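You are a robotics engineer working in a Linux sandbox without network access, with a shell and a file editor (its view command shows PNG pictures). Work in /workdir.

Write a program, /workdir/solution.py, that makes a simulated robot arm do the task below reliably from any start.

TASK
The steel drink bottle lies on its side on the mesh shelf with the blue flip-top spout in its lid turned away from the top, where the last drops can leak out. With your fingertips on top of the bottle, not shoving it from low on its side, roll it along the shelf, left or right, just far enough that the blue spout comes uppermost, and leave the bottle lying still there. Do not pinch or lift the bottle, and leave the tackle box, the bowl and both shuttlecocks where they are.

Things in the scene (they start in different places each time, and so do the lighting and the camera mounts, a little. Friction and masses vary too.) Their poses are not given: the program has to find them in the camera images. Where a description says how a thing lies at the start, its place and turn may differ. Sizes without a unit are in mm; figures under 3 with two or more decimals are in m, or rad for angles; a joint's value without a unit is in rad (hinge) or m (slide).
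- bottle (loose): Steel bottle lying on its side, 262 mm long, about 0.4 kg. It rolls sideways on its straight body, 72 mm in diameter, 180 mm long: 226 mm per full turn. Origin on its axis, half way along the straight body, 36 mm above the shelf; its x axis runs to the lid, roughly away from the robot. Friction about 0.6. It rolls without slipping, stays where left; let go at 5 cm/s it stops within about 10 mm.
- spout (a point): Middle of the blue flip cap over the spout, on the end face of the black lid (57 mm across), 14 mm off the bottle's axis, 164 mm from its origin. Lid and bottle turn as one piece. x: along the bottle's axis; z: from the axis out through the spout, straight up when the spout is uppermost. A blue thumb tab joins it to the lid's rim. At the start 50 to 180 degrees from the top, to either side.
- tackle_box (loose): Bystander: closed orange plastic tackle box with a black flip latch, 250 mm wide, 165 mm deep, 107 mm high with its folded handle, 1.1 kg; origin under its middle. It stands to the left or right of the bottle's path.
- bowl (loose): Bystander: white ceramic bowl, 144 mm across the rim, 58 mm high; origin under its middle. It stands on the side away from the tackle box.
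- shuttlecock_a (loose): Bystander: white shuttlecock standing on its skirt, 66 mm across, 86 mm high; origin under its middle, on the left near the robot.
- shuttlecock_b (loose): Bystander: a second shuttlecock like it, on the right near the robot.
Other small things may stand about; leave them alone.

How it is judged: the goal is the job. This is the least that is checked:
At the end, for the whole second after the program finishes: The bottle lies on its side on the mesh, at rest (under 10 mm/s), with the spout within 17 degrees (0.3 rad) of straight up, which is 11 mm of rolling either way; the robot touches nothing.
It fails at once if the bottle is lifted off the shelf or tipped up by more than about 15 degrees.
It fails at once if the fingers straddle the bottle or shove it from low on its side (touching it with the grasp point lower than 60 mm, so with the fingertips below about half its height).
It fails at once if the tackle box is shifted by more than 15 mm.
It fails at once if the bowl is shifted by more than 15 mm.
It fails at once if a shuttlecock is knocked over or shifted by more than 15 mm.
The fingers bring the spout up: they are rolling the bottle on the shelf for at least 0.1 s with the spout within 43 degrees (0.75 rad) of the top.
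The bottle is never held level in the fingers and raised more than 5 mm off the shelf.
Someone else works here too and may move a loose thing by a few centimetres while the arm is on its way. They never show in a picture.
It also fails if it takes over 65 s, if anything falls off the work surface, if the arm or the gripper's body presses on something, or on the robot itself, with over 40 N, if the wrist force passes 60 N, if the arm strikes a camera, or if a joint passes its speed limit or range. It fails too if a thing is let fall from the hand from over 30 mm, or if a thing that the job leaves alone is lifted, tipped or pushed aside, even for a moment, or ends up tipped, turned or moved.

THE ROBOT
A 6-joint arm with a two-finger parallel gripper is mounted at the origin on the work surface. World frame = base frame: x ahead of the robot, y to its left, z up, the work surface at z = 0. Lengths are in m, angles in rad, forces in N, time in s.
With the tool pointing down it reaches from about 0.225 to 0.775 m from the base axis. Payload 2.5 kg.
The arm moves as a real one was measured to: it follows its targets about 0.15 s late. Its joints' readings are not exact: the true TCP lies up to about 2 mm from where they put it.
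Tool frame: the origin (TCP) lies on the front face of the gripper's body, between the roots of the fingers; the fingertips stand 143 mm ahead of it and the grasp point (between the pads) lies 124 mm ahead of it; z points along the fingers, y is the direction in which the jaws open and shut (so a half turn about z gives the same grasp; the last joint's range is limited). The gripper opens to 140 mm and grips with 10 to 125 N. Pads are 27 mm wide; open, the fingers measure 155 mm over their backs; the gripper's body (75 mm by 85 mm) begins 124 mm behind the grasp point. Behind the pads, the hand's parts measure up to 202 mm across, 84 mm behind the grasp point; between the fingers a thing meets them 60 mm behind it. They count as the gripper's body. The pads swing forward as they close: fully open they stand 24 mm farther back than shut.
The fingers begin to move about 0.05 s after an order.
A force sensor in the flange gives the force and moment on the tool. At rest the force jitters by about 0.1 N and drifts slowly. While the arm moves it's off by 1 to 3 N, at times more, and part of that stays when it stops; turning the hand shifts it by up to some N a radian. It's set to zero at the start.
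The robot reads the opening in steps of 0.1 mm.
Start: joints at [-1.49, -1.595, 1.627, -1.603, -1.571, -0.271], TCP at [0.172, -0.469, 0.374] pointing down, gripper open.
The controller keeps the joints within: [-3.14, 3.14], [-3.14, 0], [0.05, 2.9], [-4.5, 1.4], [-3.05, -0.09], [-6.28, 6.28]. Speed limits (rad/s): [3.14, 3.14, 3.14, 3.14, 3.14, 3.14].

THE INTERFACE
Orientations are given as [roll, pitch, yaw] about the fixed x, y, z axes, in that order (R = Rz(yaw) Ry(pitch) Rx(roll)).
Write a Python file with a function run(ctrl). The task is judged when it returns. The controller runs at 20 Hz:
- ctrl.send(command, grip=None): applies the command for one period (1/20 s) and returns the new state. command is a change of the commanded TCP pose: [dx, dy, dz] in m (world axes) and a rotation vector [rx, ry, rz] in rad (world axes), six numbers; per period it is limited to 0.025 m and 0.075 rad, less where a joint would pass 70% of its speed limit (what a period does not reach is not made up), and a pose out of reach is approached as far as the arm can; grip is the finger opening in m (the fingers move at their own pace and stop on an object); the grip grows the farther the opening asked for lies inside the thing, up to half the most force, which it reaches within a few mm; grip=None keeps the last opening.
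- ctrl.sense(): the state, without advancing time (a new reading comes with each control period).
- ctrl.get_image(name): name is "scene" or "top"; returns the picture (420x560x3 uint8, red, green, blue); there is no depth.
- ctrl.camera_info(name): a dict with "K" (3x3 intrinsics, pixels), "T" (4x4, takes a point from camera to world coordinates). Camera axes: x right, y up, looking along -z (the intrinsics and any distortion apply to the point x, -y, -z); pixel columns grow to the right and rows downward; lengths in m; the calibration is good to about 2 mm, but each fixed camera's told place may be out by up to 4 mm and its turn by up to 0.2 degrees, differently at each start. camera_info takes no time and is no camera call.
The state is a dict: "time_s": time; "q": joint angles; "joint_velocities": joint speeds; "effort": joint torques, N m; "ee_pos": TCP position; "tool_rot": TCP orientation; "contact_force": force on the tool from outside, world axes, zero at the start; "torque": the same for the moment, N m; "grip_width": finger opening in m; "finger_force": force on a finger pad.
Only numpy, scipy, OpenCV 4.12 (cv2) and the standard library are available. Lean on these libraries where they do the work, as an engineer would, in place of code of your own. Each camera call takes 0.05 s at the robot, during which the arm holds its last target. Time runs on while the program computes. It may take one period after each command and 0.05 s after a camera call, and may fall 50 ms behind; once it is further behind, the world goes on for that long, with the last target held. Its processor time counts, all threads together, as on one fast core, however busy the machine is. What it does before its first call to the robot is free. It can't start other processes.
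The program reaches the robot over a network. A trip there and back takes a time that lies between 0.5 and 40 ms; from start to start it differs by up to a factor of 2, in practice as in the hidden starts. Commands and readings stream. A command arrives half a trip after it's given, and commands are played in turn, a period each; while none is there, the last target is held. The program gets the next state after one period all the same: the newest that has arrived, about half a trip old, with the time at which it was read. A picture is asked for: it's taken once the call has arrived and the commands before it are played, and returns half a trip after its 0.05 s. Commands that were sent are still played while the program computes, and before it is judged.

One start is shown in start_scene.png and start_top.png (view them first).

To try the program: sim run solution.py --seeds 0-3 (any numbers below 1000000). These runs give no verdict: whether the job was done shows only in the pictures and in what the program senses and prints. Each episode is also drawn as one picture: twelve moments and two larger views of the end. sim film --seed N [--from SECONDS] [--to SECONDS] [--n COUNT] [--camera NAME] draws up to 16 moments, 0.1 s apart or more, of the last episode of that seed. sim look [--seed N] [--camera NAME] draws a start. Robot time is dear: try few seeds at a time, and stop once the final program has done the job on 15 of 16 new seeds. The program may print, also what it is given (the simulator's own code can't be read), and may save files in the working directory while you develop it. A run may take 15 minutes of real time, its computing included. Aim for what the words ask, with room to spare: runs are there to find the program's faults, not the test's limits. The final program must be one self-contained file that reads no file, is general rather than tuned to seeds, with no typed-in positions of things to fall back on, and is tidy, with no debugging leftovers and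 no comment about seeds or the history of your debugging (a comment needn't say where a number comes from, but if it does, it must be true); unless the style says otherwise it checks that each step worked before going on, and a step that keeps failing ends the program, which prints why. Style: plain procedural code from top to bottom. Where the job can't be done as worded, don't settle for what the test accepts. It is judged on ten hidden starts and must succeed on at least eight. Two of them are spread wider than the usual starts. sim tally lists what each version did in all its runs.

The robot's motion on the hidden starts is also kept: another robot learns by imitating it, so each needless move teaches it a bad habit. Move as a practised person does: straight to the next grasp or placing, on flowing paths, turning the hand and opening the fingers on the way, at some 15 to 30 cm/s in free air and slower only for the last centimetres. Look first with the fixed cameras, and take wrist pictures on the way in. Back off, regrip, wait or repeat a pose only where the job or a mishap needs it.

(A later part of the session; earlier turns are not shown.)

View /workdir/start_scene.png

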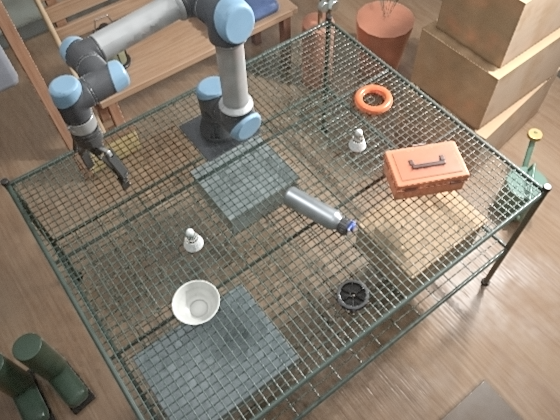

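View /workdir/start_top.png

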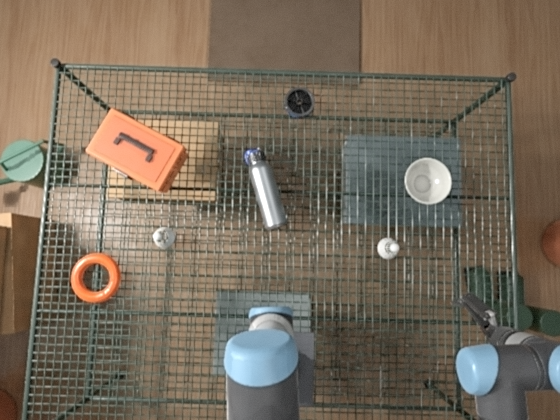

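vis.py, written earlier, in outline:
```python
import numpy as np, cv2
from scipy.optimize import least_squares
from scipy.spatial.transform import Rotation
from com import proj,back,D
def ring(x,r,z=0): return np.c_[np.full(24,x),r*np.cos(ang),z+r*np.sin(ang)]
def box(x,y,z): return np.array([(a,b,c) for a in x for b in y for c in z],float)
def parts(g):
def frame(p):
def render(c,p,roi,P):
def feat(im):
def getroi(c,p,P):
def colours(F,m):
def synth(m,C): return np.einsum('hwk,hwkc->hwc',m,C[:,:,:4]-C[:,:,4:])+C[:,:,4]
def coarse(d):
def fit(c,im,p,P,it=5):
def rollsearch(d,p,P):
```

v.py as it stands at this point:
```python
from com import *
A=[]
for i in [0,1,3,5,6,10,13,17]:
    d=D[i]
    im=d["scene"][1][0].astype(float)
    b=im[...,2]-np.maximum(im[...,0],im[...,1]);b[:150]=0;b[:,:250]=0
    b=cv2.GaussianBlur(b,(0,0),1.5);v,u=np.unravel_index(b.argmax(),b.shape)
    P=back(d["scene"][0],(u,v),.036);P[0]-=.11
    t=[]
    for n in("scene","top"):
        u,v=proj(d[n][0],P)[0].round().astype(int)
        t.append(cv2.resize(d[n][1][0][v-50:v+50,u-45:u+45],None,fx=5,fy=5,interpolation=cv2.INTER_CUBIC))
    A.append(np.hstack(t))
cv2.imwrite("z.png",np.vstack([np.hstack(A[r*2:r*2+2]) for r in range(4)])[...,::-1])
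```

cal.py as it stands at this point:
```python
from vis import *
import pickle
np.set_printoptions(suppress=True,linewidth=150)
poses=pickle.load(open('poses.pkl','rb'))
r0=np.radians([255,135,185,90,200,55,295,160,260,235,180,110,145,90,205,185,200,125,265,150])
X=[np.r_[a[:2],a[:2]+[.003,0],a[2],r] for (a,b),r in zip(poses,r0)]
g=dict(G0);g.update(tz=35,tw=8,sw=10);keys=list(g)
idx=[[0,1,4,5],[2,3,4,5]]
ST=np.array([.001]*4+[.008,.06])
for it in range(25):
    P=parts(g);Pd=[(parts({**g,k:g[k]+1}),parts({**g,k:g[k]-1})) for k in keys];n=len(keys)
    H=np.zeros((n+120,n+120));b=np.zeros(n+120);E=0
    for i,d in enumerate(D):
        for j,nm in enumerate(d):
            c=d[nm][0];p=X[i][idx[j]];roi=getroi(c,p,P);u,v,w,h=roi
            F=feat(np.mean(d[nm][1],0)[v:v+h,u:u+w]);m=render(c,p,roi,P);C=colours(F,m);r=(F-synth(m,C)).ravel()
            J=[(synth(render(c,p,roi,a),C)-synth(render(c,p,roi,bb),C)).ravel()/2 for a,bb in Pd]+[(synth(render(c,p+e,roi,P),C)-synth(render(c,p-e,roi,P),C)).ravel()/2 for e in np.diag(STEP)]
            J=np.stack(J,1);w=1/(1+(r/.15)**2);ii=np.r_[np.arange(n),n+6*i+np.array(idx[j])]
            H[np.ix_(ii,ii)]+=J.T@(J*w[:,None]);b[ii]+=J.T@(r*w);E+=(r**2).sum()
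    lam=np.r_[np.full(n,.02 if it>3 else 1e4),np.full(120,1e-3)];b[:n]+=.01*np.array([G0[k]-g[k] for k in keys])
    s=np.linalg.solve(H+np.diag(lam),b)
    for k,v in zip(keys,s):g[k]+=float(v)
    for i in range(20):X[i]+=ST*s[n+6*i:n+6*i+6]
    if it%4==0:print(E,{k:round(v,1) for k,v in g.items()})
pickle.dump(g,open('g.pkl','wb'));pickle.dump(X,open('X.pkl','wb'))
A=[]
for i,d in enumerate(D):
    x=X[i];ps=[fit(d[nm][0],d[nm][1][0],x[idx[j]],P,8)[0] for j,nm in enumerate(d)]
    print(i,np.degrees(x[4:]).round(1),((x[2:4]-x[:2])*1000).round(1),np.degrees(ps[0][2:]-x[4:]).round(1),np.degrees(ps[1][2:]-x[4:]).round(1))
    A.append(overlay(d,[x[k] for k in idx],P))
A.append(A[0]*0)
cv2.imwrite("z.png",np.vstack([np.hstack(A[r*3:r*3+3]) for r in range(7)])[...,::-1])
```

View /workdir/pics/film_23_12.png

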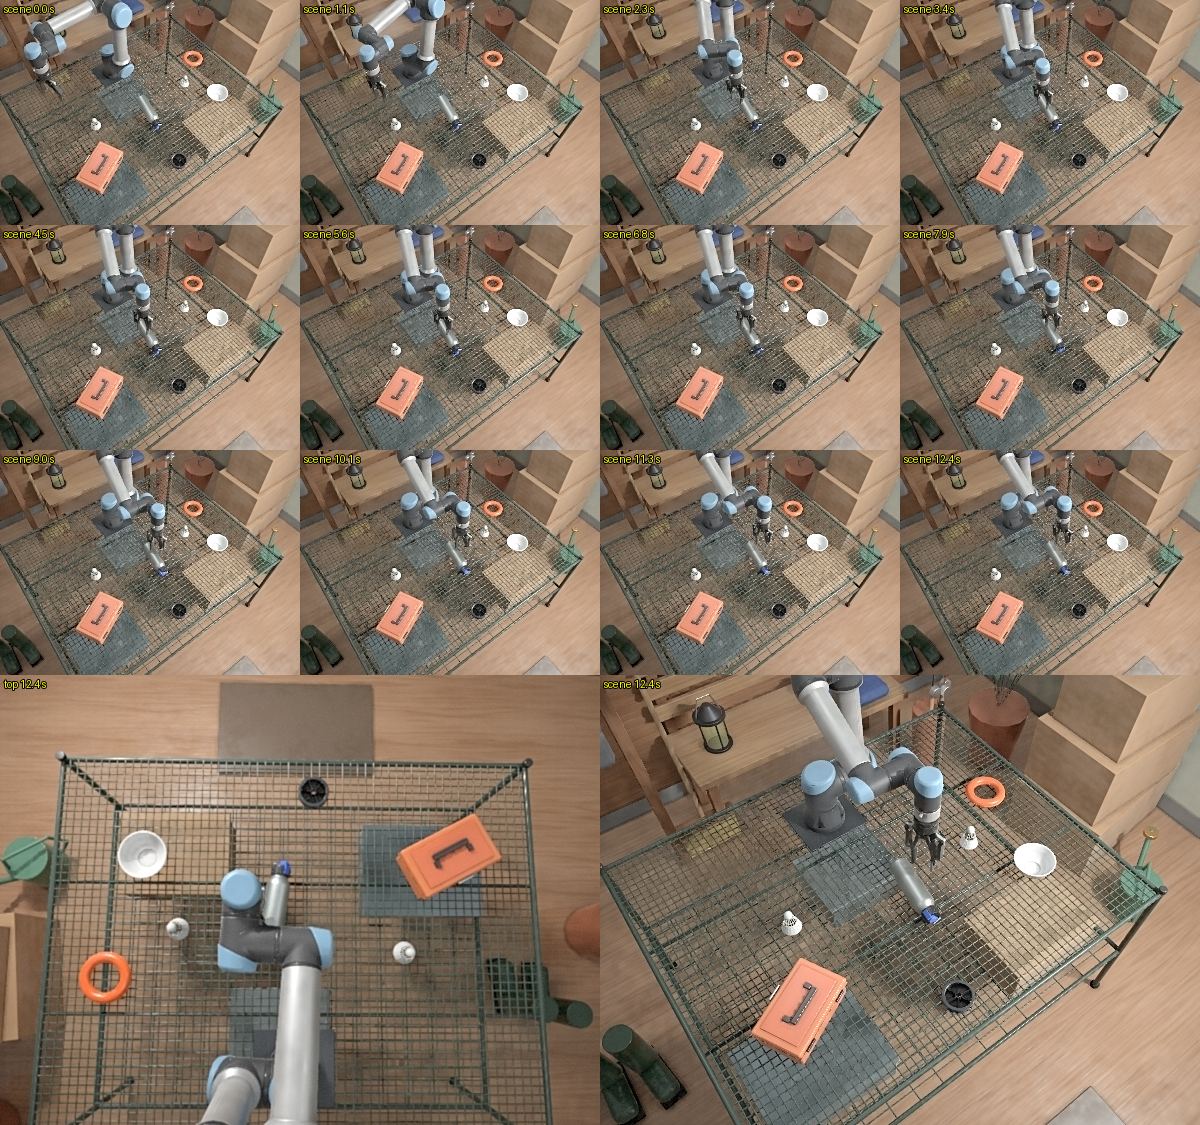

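```bash
cd /workdir; cat > v.py <<'E'
from vis import *
import pickle
X=pickle.load(open('X.pkl','rb'));A=[]
for i in [0,1,5,6,13,10,17]:
    t=[]
    for j,n in enumerate(D[i]):
        p=X[i][[[0,1,4,5],[2,3,4,5]][j]];Rm,o=frame(p);u,v=proj(D[i][n][0],Rm[:,0]*.145+o)[0].astype(int)
        im=D[i][n][1][0][v-14:v+14,u-14:u+14];y=cv2.cvtColor(im,cv2.COLOR_RGB2YCrCb).astype(float)
        t+=[im]+[np.repeat(np.clip(a,0,255)[...,None],3,2).astype(np.uint8) for a in (y[...,0],(y[...,2]-110)*3.5)]
    A.append(cv2.resize(np.hstack(t),None,fx=9,fy=9,interpolation=cv2.INTER_NEAREST))
cv2.imwrite("z.png",np.vstack(A)[...,::-1])
E
python3 v.py
```

View /workdir/z.png

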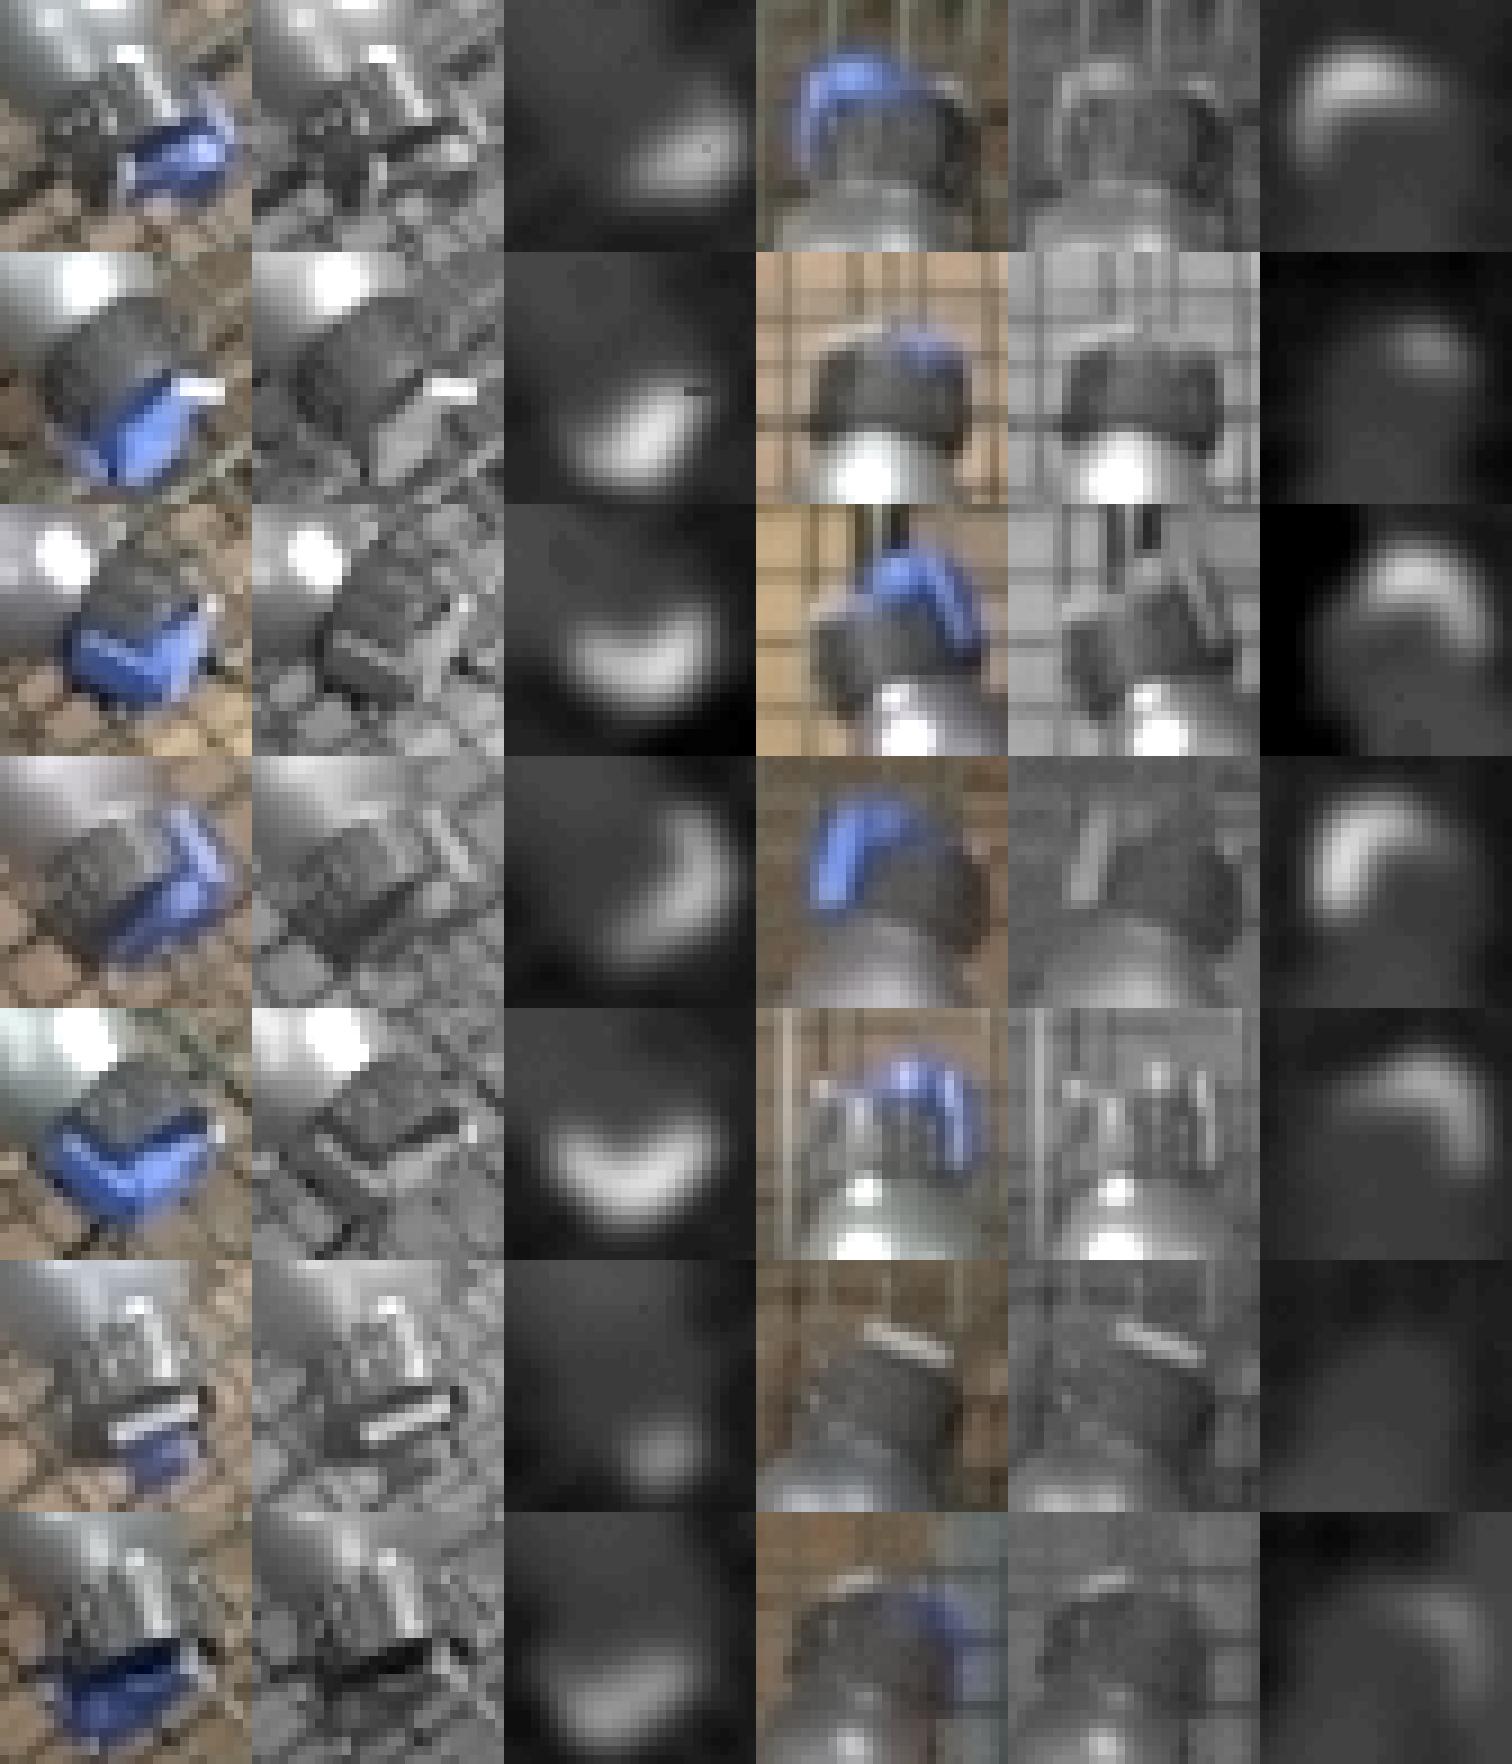

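```bash
cd /workdir; cat > vis2.py <<'E'
from vis import *
import os
SC=float(os.environ.get('SC',1.4));WY=float(os.environ.get('WY',.1));RB=float(os.environ.get('RB',4))
def render(c,p,roi,P):
    Rm,o=frame(p); eye=(c['T'][:3,3]-o)@Rm
    face=[4,5,3] if eye[2]<0 else [3,4,5]
    order=[0,1]+face if eye[0]>.156 else face+[1,0]
    order=order+[2] if eye[2]>0 else [2]+order
    u0,v0,w,h=roi
    can=np.zeros((h*SS,w*SS,4),np.uint8)
    for k in order:
        uv=(proj(c,P[k]@Rm.T+o)-[u0,v0]+.5)*SS-.5
        col=[0]*4;col[LAB[k]-1]=255
        cv2.fillConvexPoly(can,cv2.convexHull(np.int32(uv*16)),col,cv2.LINE_8,4)
    m=cv2.resize(can,(w,h),interpolation=cv2.INTER_AREA).astype(np.float32)/255
    a=cv2.GaussianBlur(m,(0,0),.7);b=cv2.GaussianBlur(m,(0,0),SC)
    return np.stack([a,b,b])
def feat(im):
    y=cv2.cvtColor(im.astype(np.float32),cv2.COLOR_RGB2YCrCb)
    return np.stack([cv2.GaussianBlur(y[...,0],(0,0),.6)*WY,y[...,1],y[...,2]])
def local(F,w,s):
    return (cv2.GaussianBlur(F*w,(0,0),s)+1e-3*(F*w).sum()/(w.sum()+1e-6))/(cv2.GaussianBlur(w,(0,0),s)+1e-3)
PRI=np.array([[70*WY,115*WY,200*WY],[0,-20,0],[0,45,0]])
def colours(F,m,W=1):
    C=np.zeros(m.shape,np.float32);B=np.zeros(F.shape,np.float32)
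    for c in range(3):
        bg=np.clip(1-m[c].sum(2),0,1)
        B[c]=local(F[c],bg**16*W,3);C[c,...,0]=local(F[c],m[c,...,0]**16*W,2.5)
        A=m[c,...,1:].reshape(-1,3);r=(F[c]-bg*B[c]-m[c,...,0]*C[c,...,0]).ravel();Aw=A*np.reshape(W,(-1,1))
        lam=np.diag([1,2,1 if c==0 else 20])
        C[c,...,1:]=np.linalg.solve(Aw.T@A+lam,Aw.T@r+lam@PRI[c])
    return C-B[...,None],B
def synth(m,C): return np.einsum('chwk,chwk->chw',m,C[0])+C[1]
def fit(c,im,p,P,it=5,W=None):
    p=p.copy();roi=getroi(c,p,P);u,v,w,h=roi;F=feat(im[v:v+h,u:u+w])
    W=np.ones((h,w),np.float32) if W is None else W[v:v+h,u:u+w]
    for _ in range(it):
        m=render(c,p,roi,P);C=colours(F,m,W);r=(F-synth(m,C))
        J=np.stack([(synth(render(c,p+e,roi,P),C)-synth(render(c,p-e,roi,P),C)).ravel()/2 for e in np.diag(STEP)],1)
        w=(W/(1+(r/RB)**2)).ravel();r=r.ravel()
        p+=STEP*np.linalg.solve(J.T@(J*w[:,None])+1*np.eye(4),J.T@(r*w))*1.3
    return p,np.mean(r**2*w)
def overlay(d,ps,P):
    t=[]
    for n,p in zip(d,ps):
        c=d[n][0];Rm,o=frame(p);u,v=proj(c,Rm[:,0]*.14+o)[0].astype(int);roi=(u-16,v-16,32,32)
        im=d[n][1][0][v-16:v+16,u-16:u+16];m=render(c,p,roi,P)
        s=synth(m,colours(feat(im),m));s[0]/=WY;s=cv2.cvtColor(np.dstack(s).astype(np.float32),cv2.COLOR_YCrCb2RGB)
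        t+=[im,np.clip(s,0,255).astype(np.uint8)]
    return cv2.resize(np.hstack(t),None,fx=5,fy=5,interpolation=cv2.INTER_CUBIC)
E
sed -e 's/from vis import/from vis2 import/; s/r\/.15/r\/RB/; s/.02 if it>3 else 1e4/20 if it>3 else 1e8/; s/120,1e-3/120,1/; s/+=.01\*np/+=10*np/' cal.py > cal2.py
OMP_NUM_THREADS=1 python3 cal2.py
```

View /workdir/z.png

```text
1.5192879e+06 {'x0': -92.0, 'xs': 88.0, 'xm': 108.0, 'rm': 31.0, 'xn': 124.0, 'rn': 22.0, 'l0': 126.0, 'l1': 156.0, 'cr': 12.0, 'c1': 172.0, 'sz0': -24.0, 'sz1': 28.0, 'sw': 10.0, 's1': 164.0, 't0': 128.0, 't1': 166.0, 'tz': 35.0, 'tw': 8.0, 'hx': 160.0, 'hz': -23.0, 'hw': 16.0, 'hr': 3.0}
1.2581492e+06 {'x0': -88.4, 'xs': 88.8, 'xm': 108.4, 'rm': 30.3, 'xn': 124.5, 'rn': 20.7, 'l0': 126.9, 'l1': 154.6, 'cr': 12.5, 'c1': 170.7, 'sz0': -21.8, 'sz1': 29.2, 'sw': 9.5, 's1': 163.6, 't0': 129.9, 't1': 165.0, 'tz': 33.3, 'tw': 9.0, 'hx': 159.4, 'hz': -21.1, 'hw': 15.4, 'hr': 3.3}
1.0039297e+06 {'x0': -83.3, 'xs': 82.5, 'xm': 107.6, 'rm': 30.6, 'xn': 126.4, 'rn': 18.0, 'l0': 127.7, 'l1': 153.1, 'cr': 12.1, 'c1': 169.6, 'sz0': -15.5, 'sz1': 26.7, 'sw': 7.1, 's1': 164.5, 't0': 131.9, 't1': 163.3, 'tz': 31.3, 'tw': 9.9, 'hx': 159.7, 'hz': -18.2, 'hw': 14.2, 'hr': 3.6}
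982723.25 {'x0': -83.1, 'xs': 83.4, 'xm': 108.2, 'rm': 29.8, 'xn': 126.3, 'rn': 17.4, 'l0': 127.0, 'l1': 152.3, 'cr': 11.8, 'c1': 168.9, 'sz0': -13.6, 'sz1': 27.3, 'sw': 7.8, 's1': 163.6, 't0': 131.7, 't1': 162.3, 'tz': 31.3, 'tw': 9.6, 'hx': 160.1, 'hz': -17.8, 'hw': 13.8, 'hr': 3.8}
981046.1 {'x0': -82.5, 'xs': 83.5, 'xm': 108.5, 'rm': 29.9, 'xn': 126.7, 'rn': 17.5, 'l0': 127.5, 'l1': 152.9, 'cr': 11.7, 'c1': 169.4, 'sz0': -13.4, 'sz1': 27.0, 'sw': 8.3, 's1': 163.8, 't0': 132.4, 't1': 162.8, 'tz': 31.2, 'tw': 9.5, 'hx': 160.9, 'hz': -17.6, 'hw': 13.6, 'hr': 3.9}
982682.56 {'x0': -82.0, 'xs': 82.2, 'xm': 107.9, 'rm': 30.4, 'xn': 127.0, 'rn': 17.6, 'l0': 127.8, 'l1': 153.4, 'cr': 11.7, 'c1': 169.7, 'sz0': -13.4, 'sz1': 27.4, 'sw': 9.0, 's1': 163.9, 't0': 132.8, 't1': 162.8, 'tz': 31.3, 'tw': 9.1, 'hx': 161.3, 'hz': -17.5, 'hw': 13.6, 'hr': 4.0}
982372.06 {'x0': -82.5, 'xs': 80.6, 'xm': 106.7, 'rm': 30.6, 'xn': 126.5, 'rn': 17.9, 'l0': 127.3, 'l1': 152.9, 'cr': 11.7, 'c1': 169.2, 'sz0': -13.5, 'sz1': 27.6, 'sw': 8.9, 's1': 163.3, 't0': 132.3, 't1': 162.3, 'tz': 31.3, 'tw': 9.0, 'hx': 160.8, 'hz': -17.5, 'hw': 13.7, 'hr': 4.0}
0 [ -9.4 261.8] [13.1 -3.7] [ 0.1 -1. ] [-0.1  3.1]
1 [ -5.8 136.6] [-5.3  4.1] [0.9 0.8] [-0.2 -0.2]
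2 [-26.2 201.8] [ 8.  -6.4] [-0.2  1.3] [0.6 2.3]
3 [-11.4  73.2] [ 3.1 -0.9] [-0.  -0.4] [-0.  17.8]
4 [ -7.2 209.2] [ 4.  -4.2] [0.3 1.6] [-0.5 -4.4]
5 [20.4 61.6] [2.3 2.8] [-0.6  0.7] [ 0.3 -6. ]
6 [ -8.7 317.6] [-2.7  0.1] [-0.4 -4.1] [0.4 2.3]
7 [  6.9 132.8] [ 2.9 -3.1] [-0.4 -1.2] [ 0.7 -1.7]
8 [ 13.7 263.8] [-4.2  3.1] [-0.2  1.1] [ 0.1 -1.8]
9 [ 10.3 235.8] [ 7.6 -4.6] [-0.2  3.6] [ 0.2 -4. ]
10 [-17.7 186.6] [-4.1 -6.4] [-0.4  1.4] [0.4 7.8]
11 [10.  93.9] [2.3 0.1] [-0.1 -4.4] [0.1 4.3]
12 [ -8.2 144.5] [-6.6  2.7] [ 0.4 -0.6] [-0.2  0.2]
13 [ 4.7 70.3] [2.6 2. ] [-0.1  0.3] [0.4 0.7]
14 [  7.4 216.5] [ 0.8 -2.1] [ 0.3 -0.4] [-0.1 -0.7]
15 [-29.1 196.8] [-2.3 -2.1] [-0.7  6.9] [ 0.2 -3.1]
16 [  5.9 214.5] [-4.7 -5.5] [0.7 0.5] [ -0.3 -10.7]
17 [-18.7 108.2] [-7.7  3.7] [-0.1 -3. ] [-0.4 15.4]
18 [ -6.4 268.4] [-1.7 -1.1] [-0.3 16.5] [ -0. -14.]
19 [-10.1 130.8] [8.2 0. ] [-0.3 -4.6] [0.7 4.4]
```

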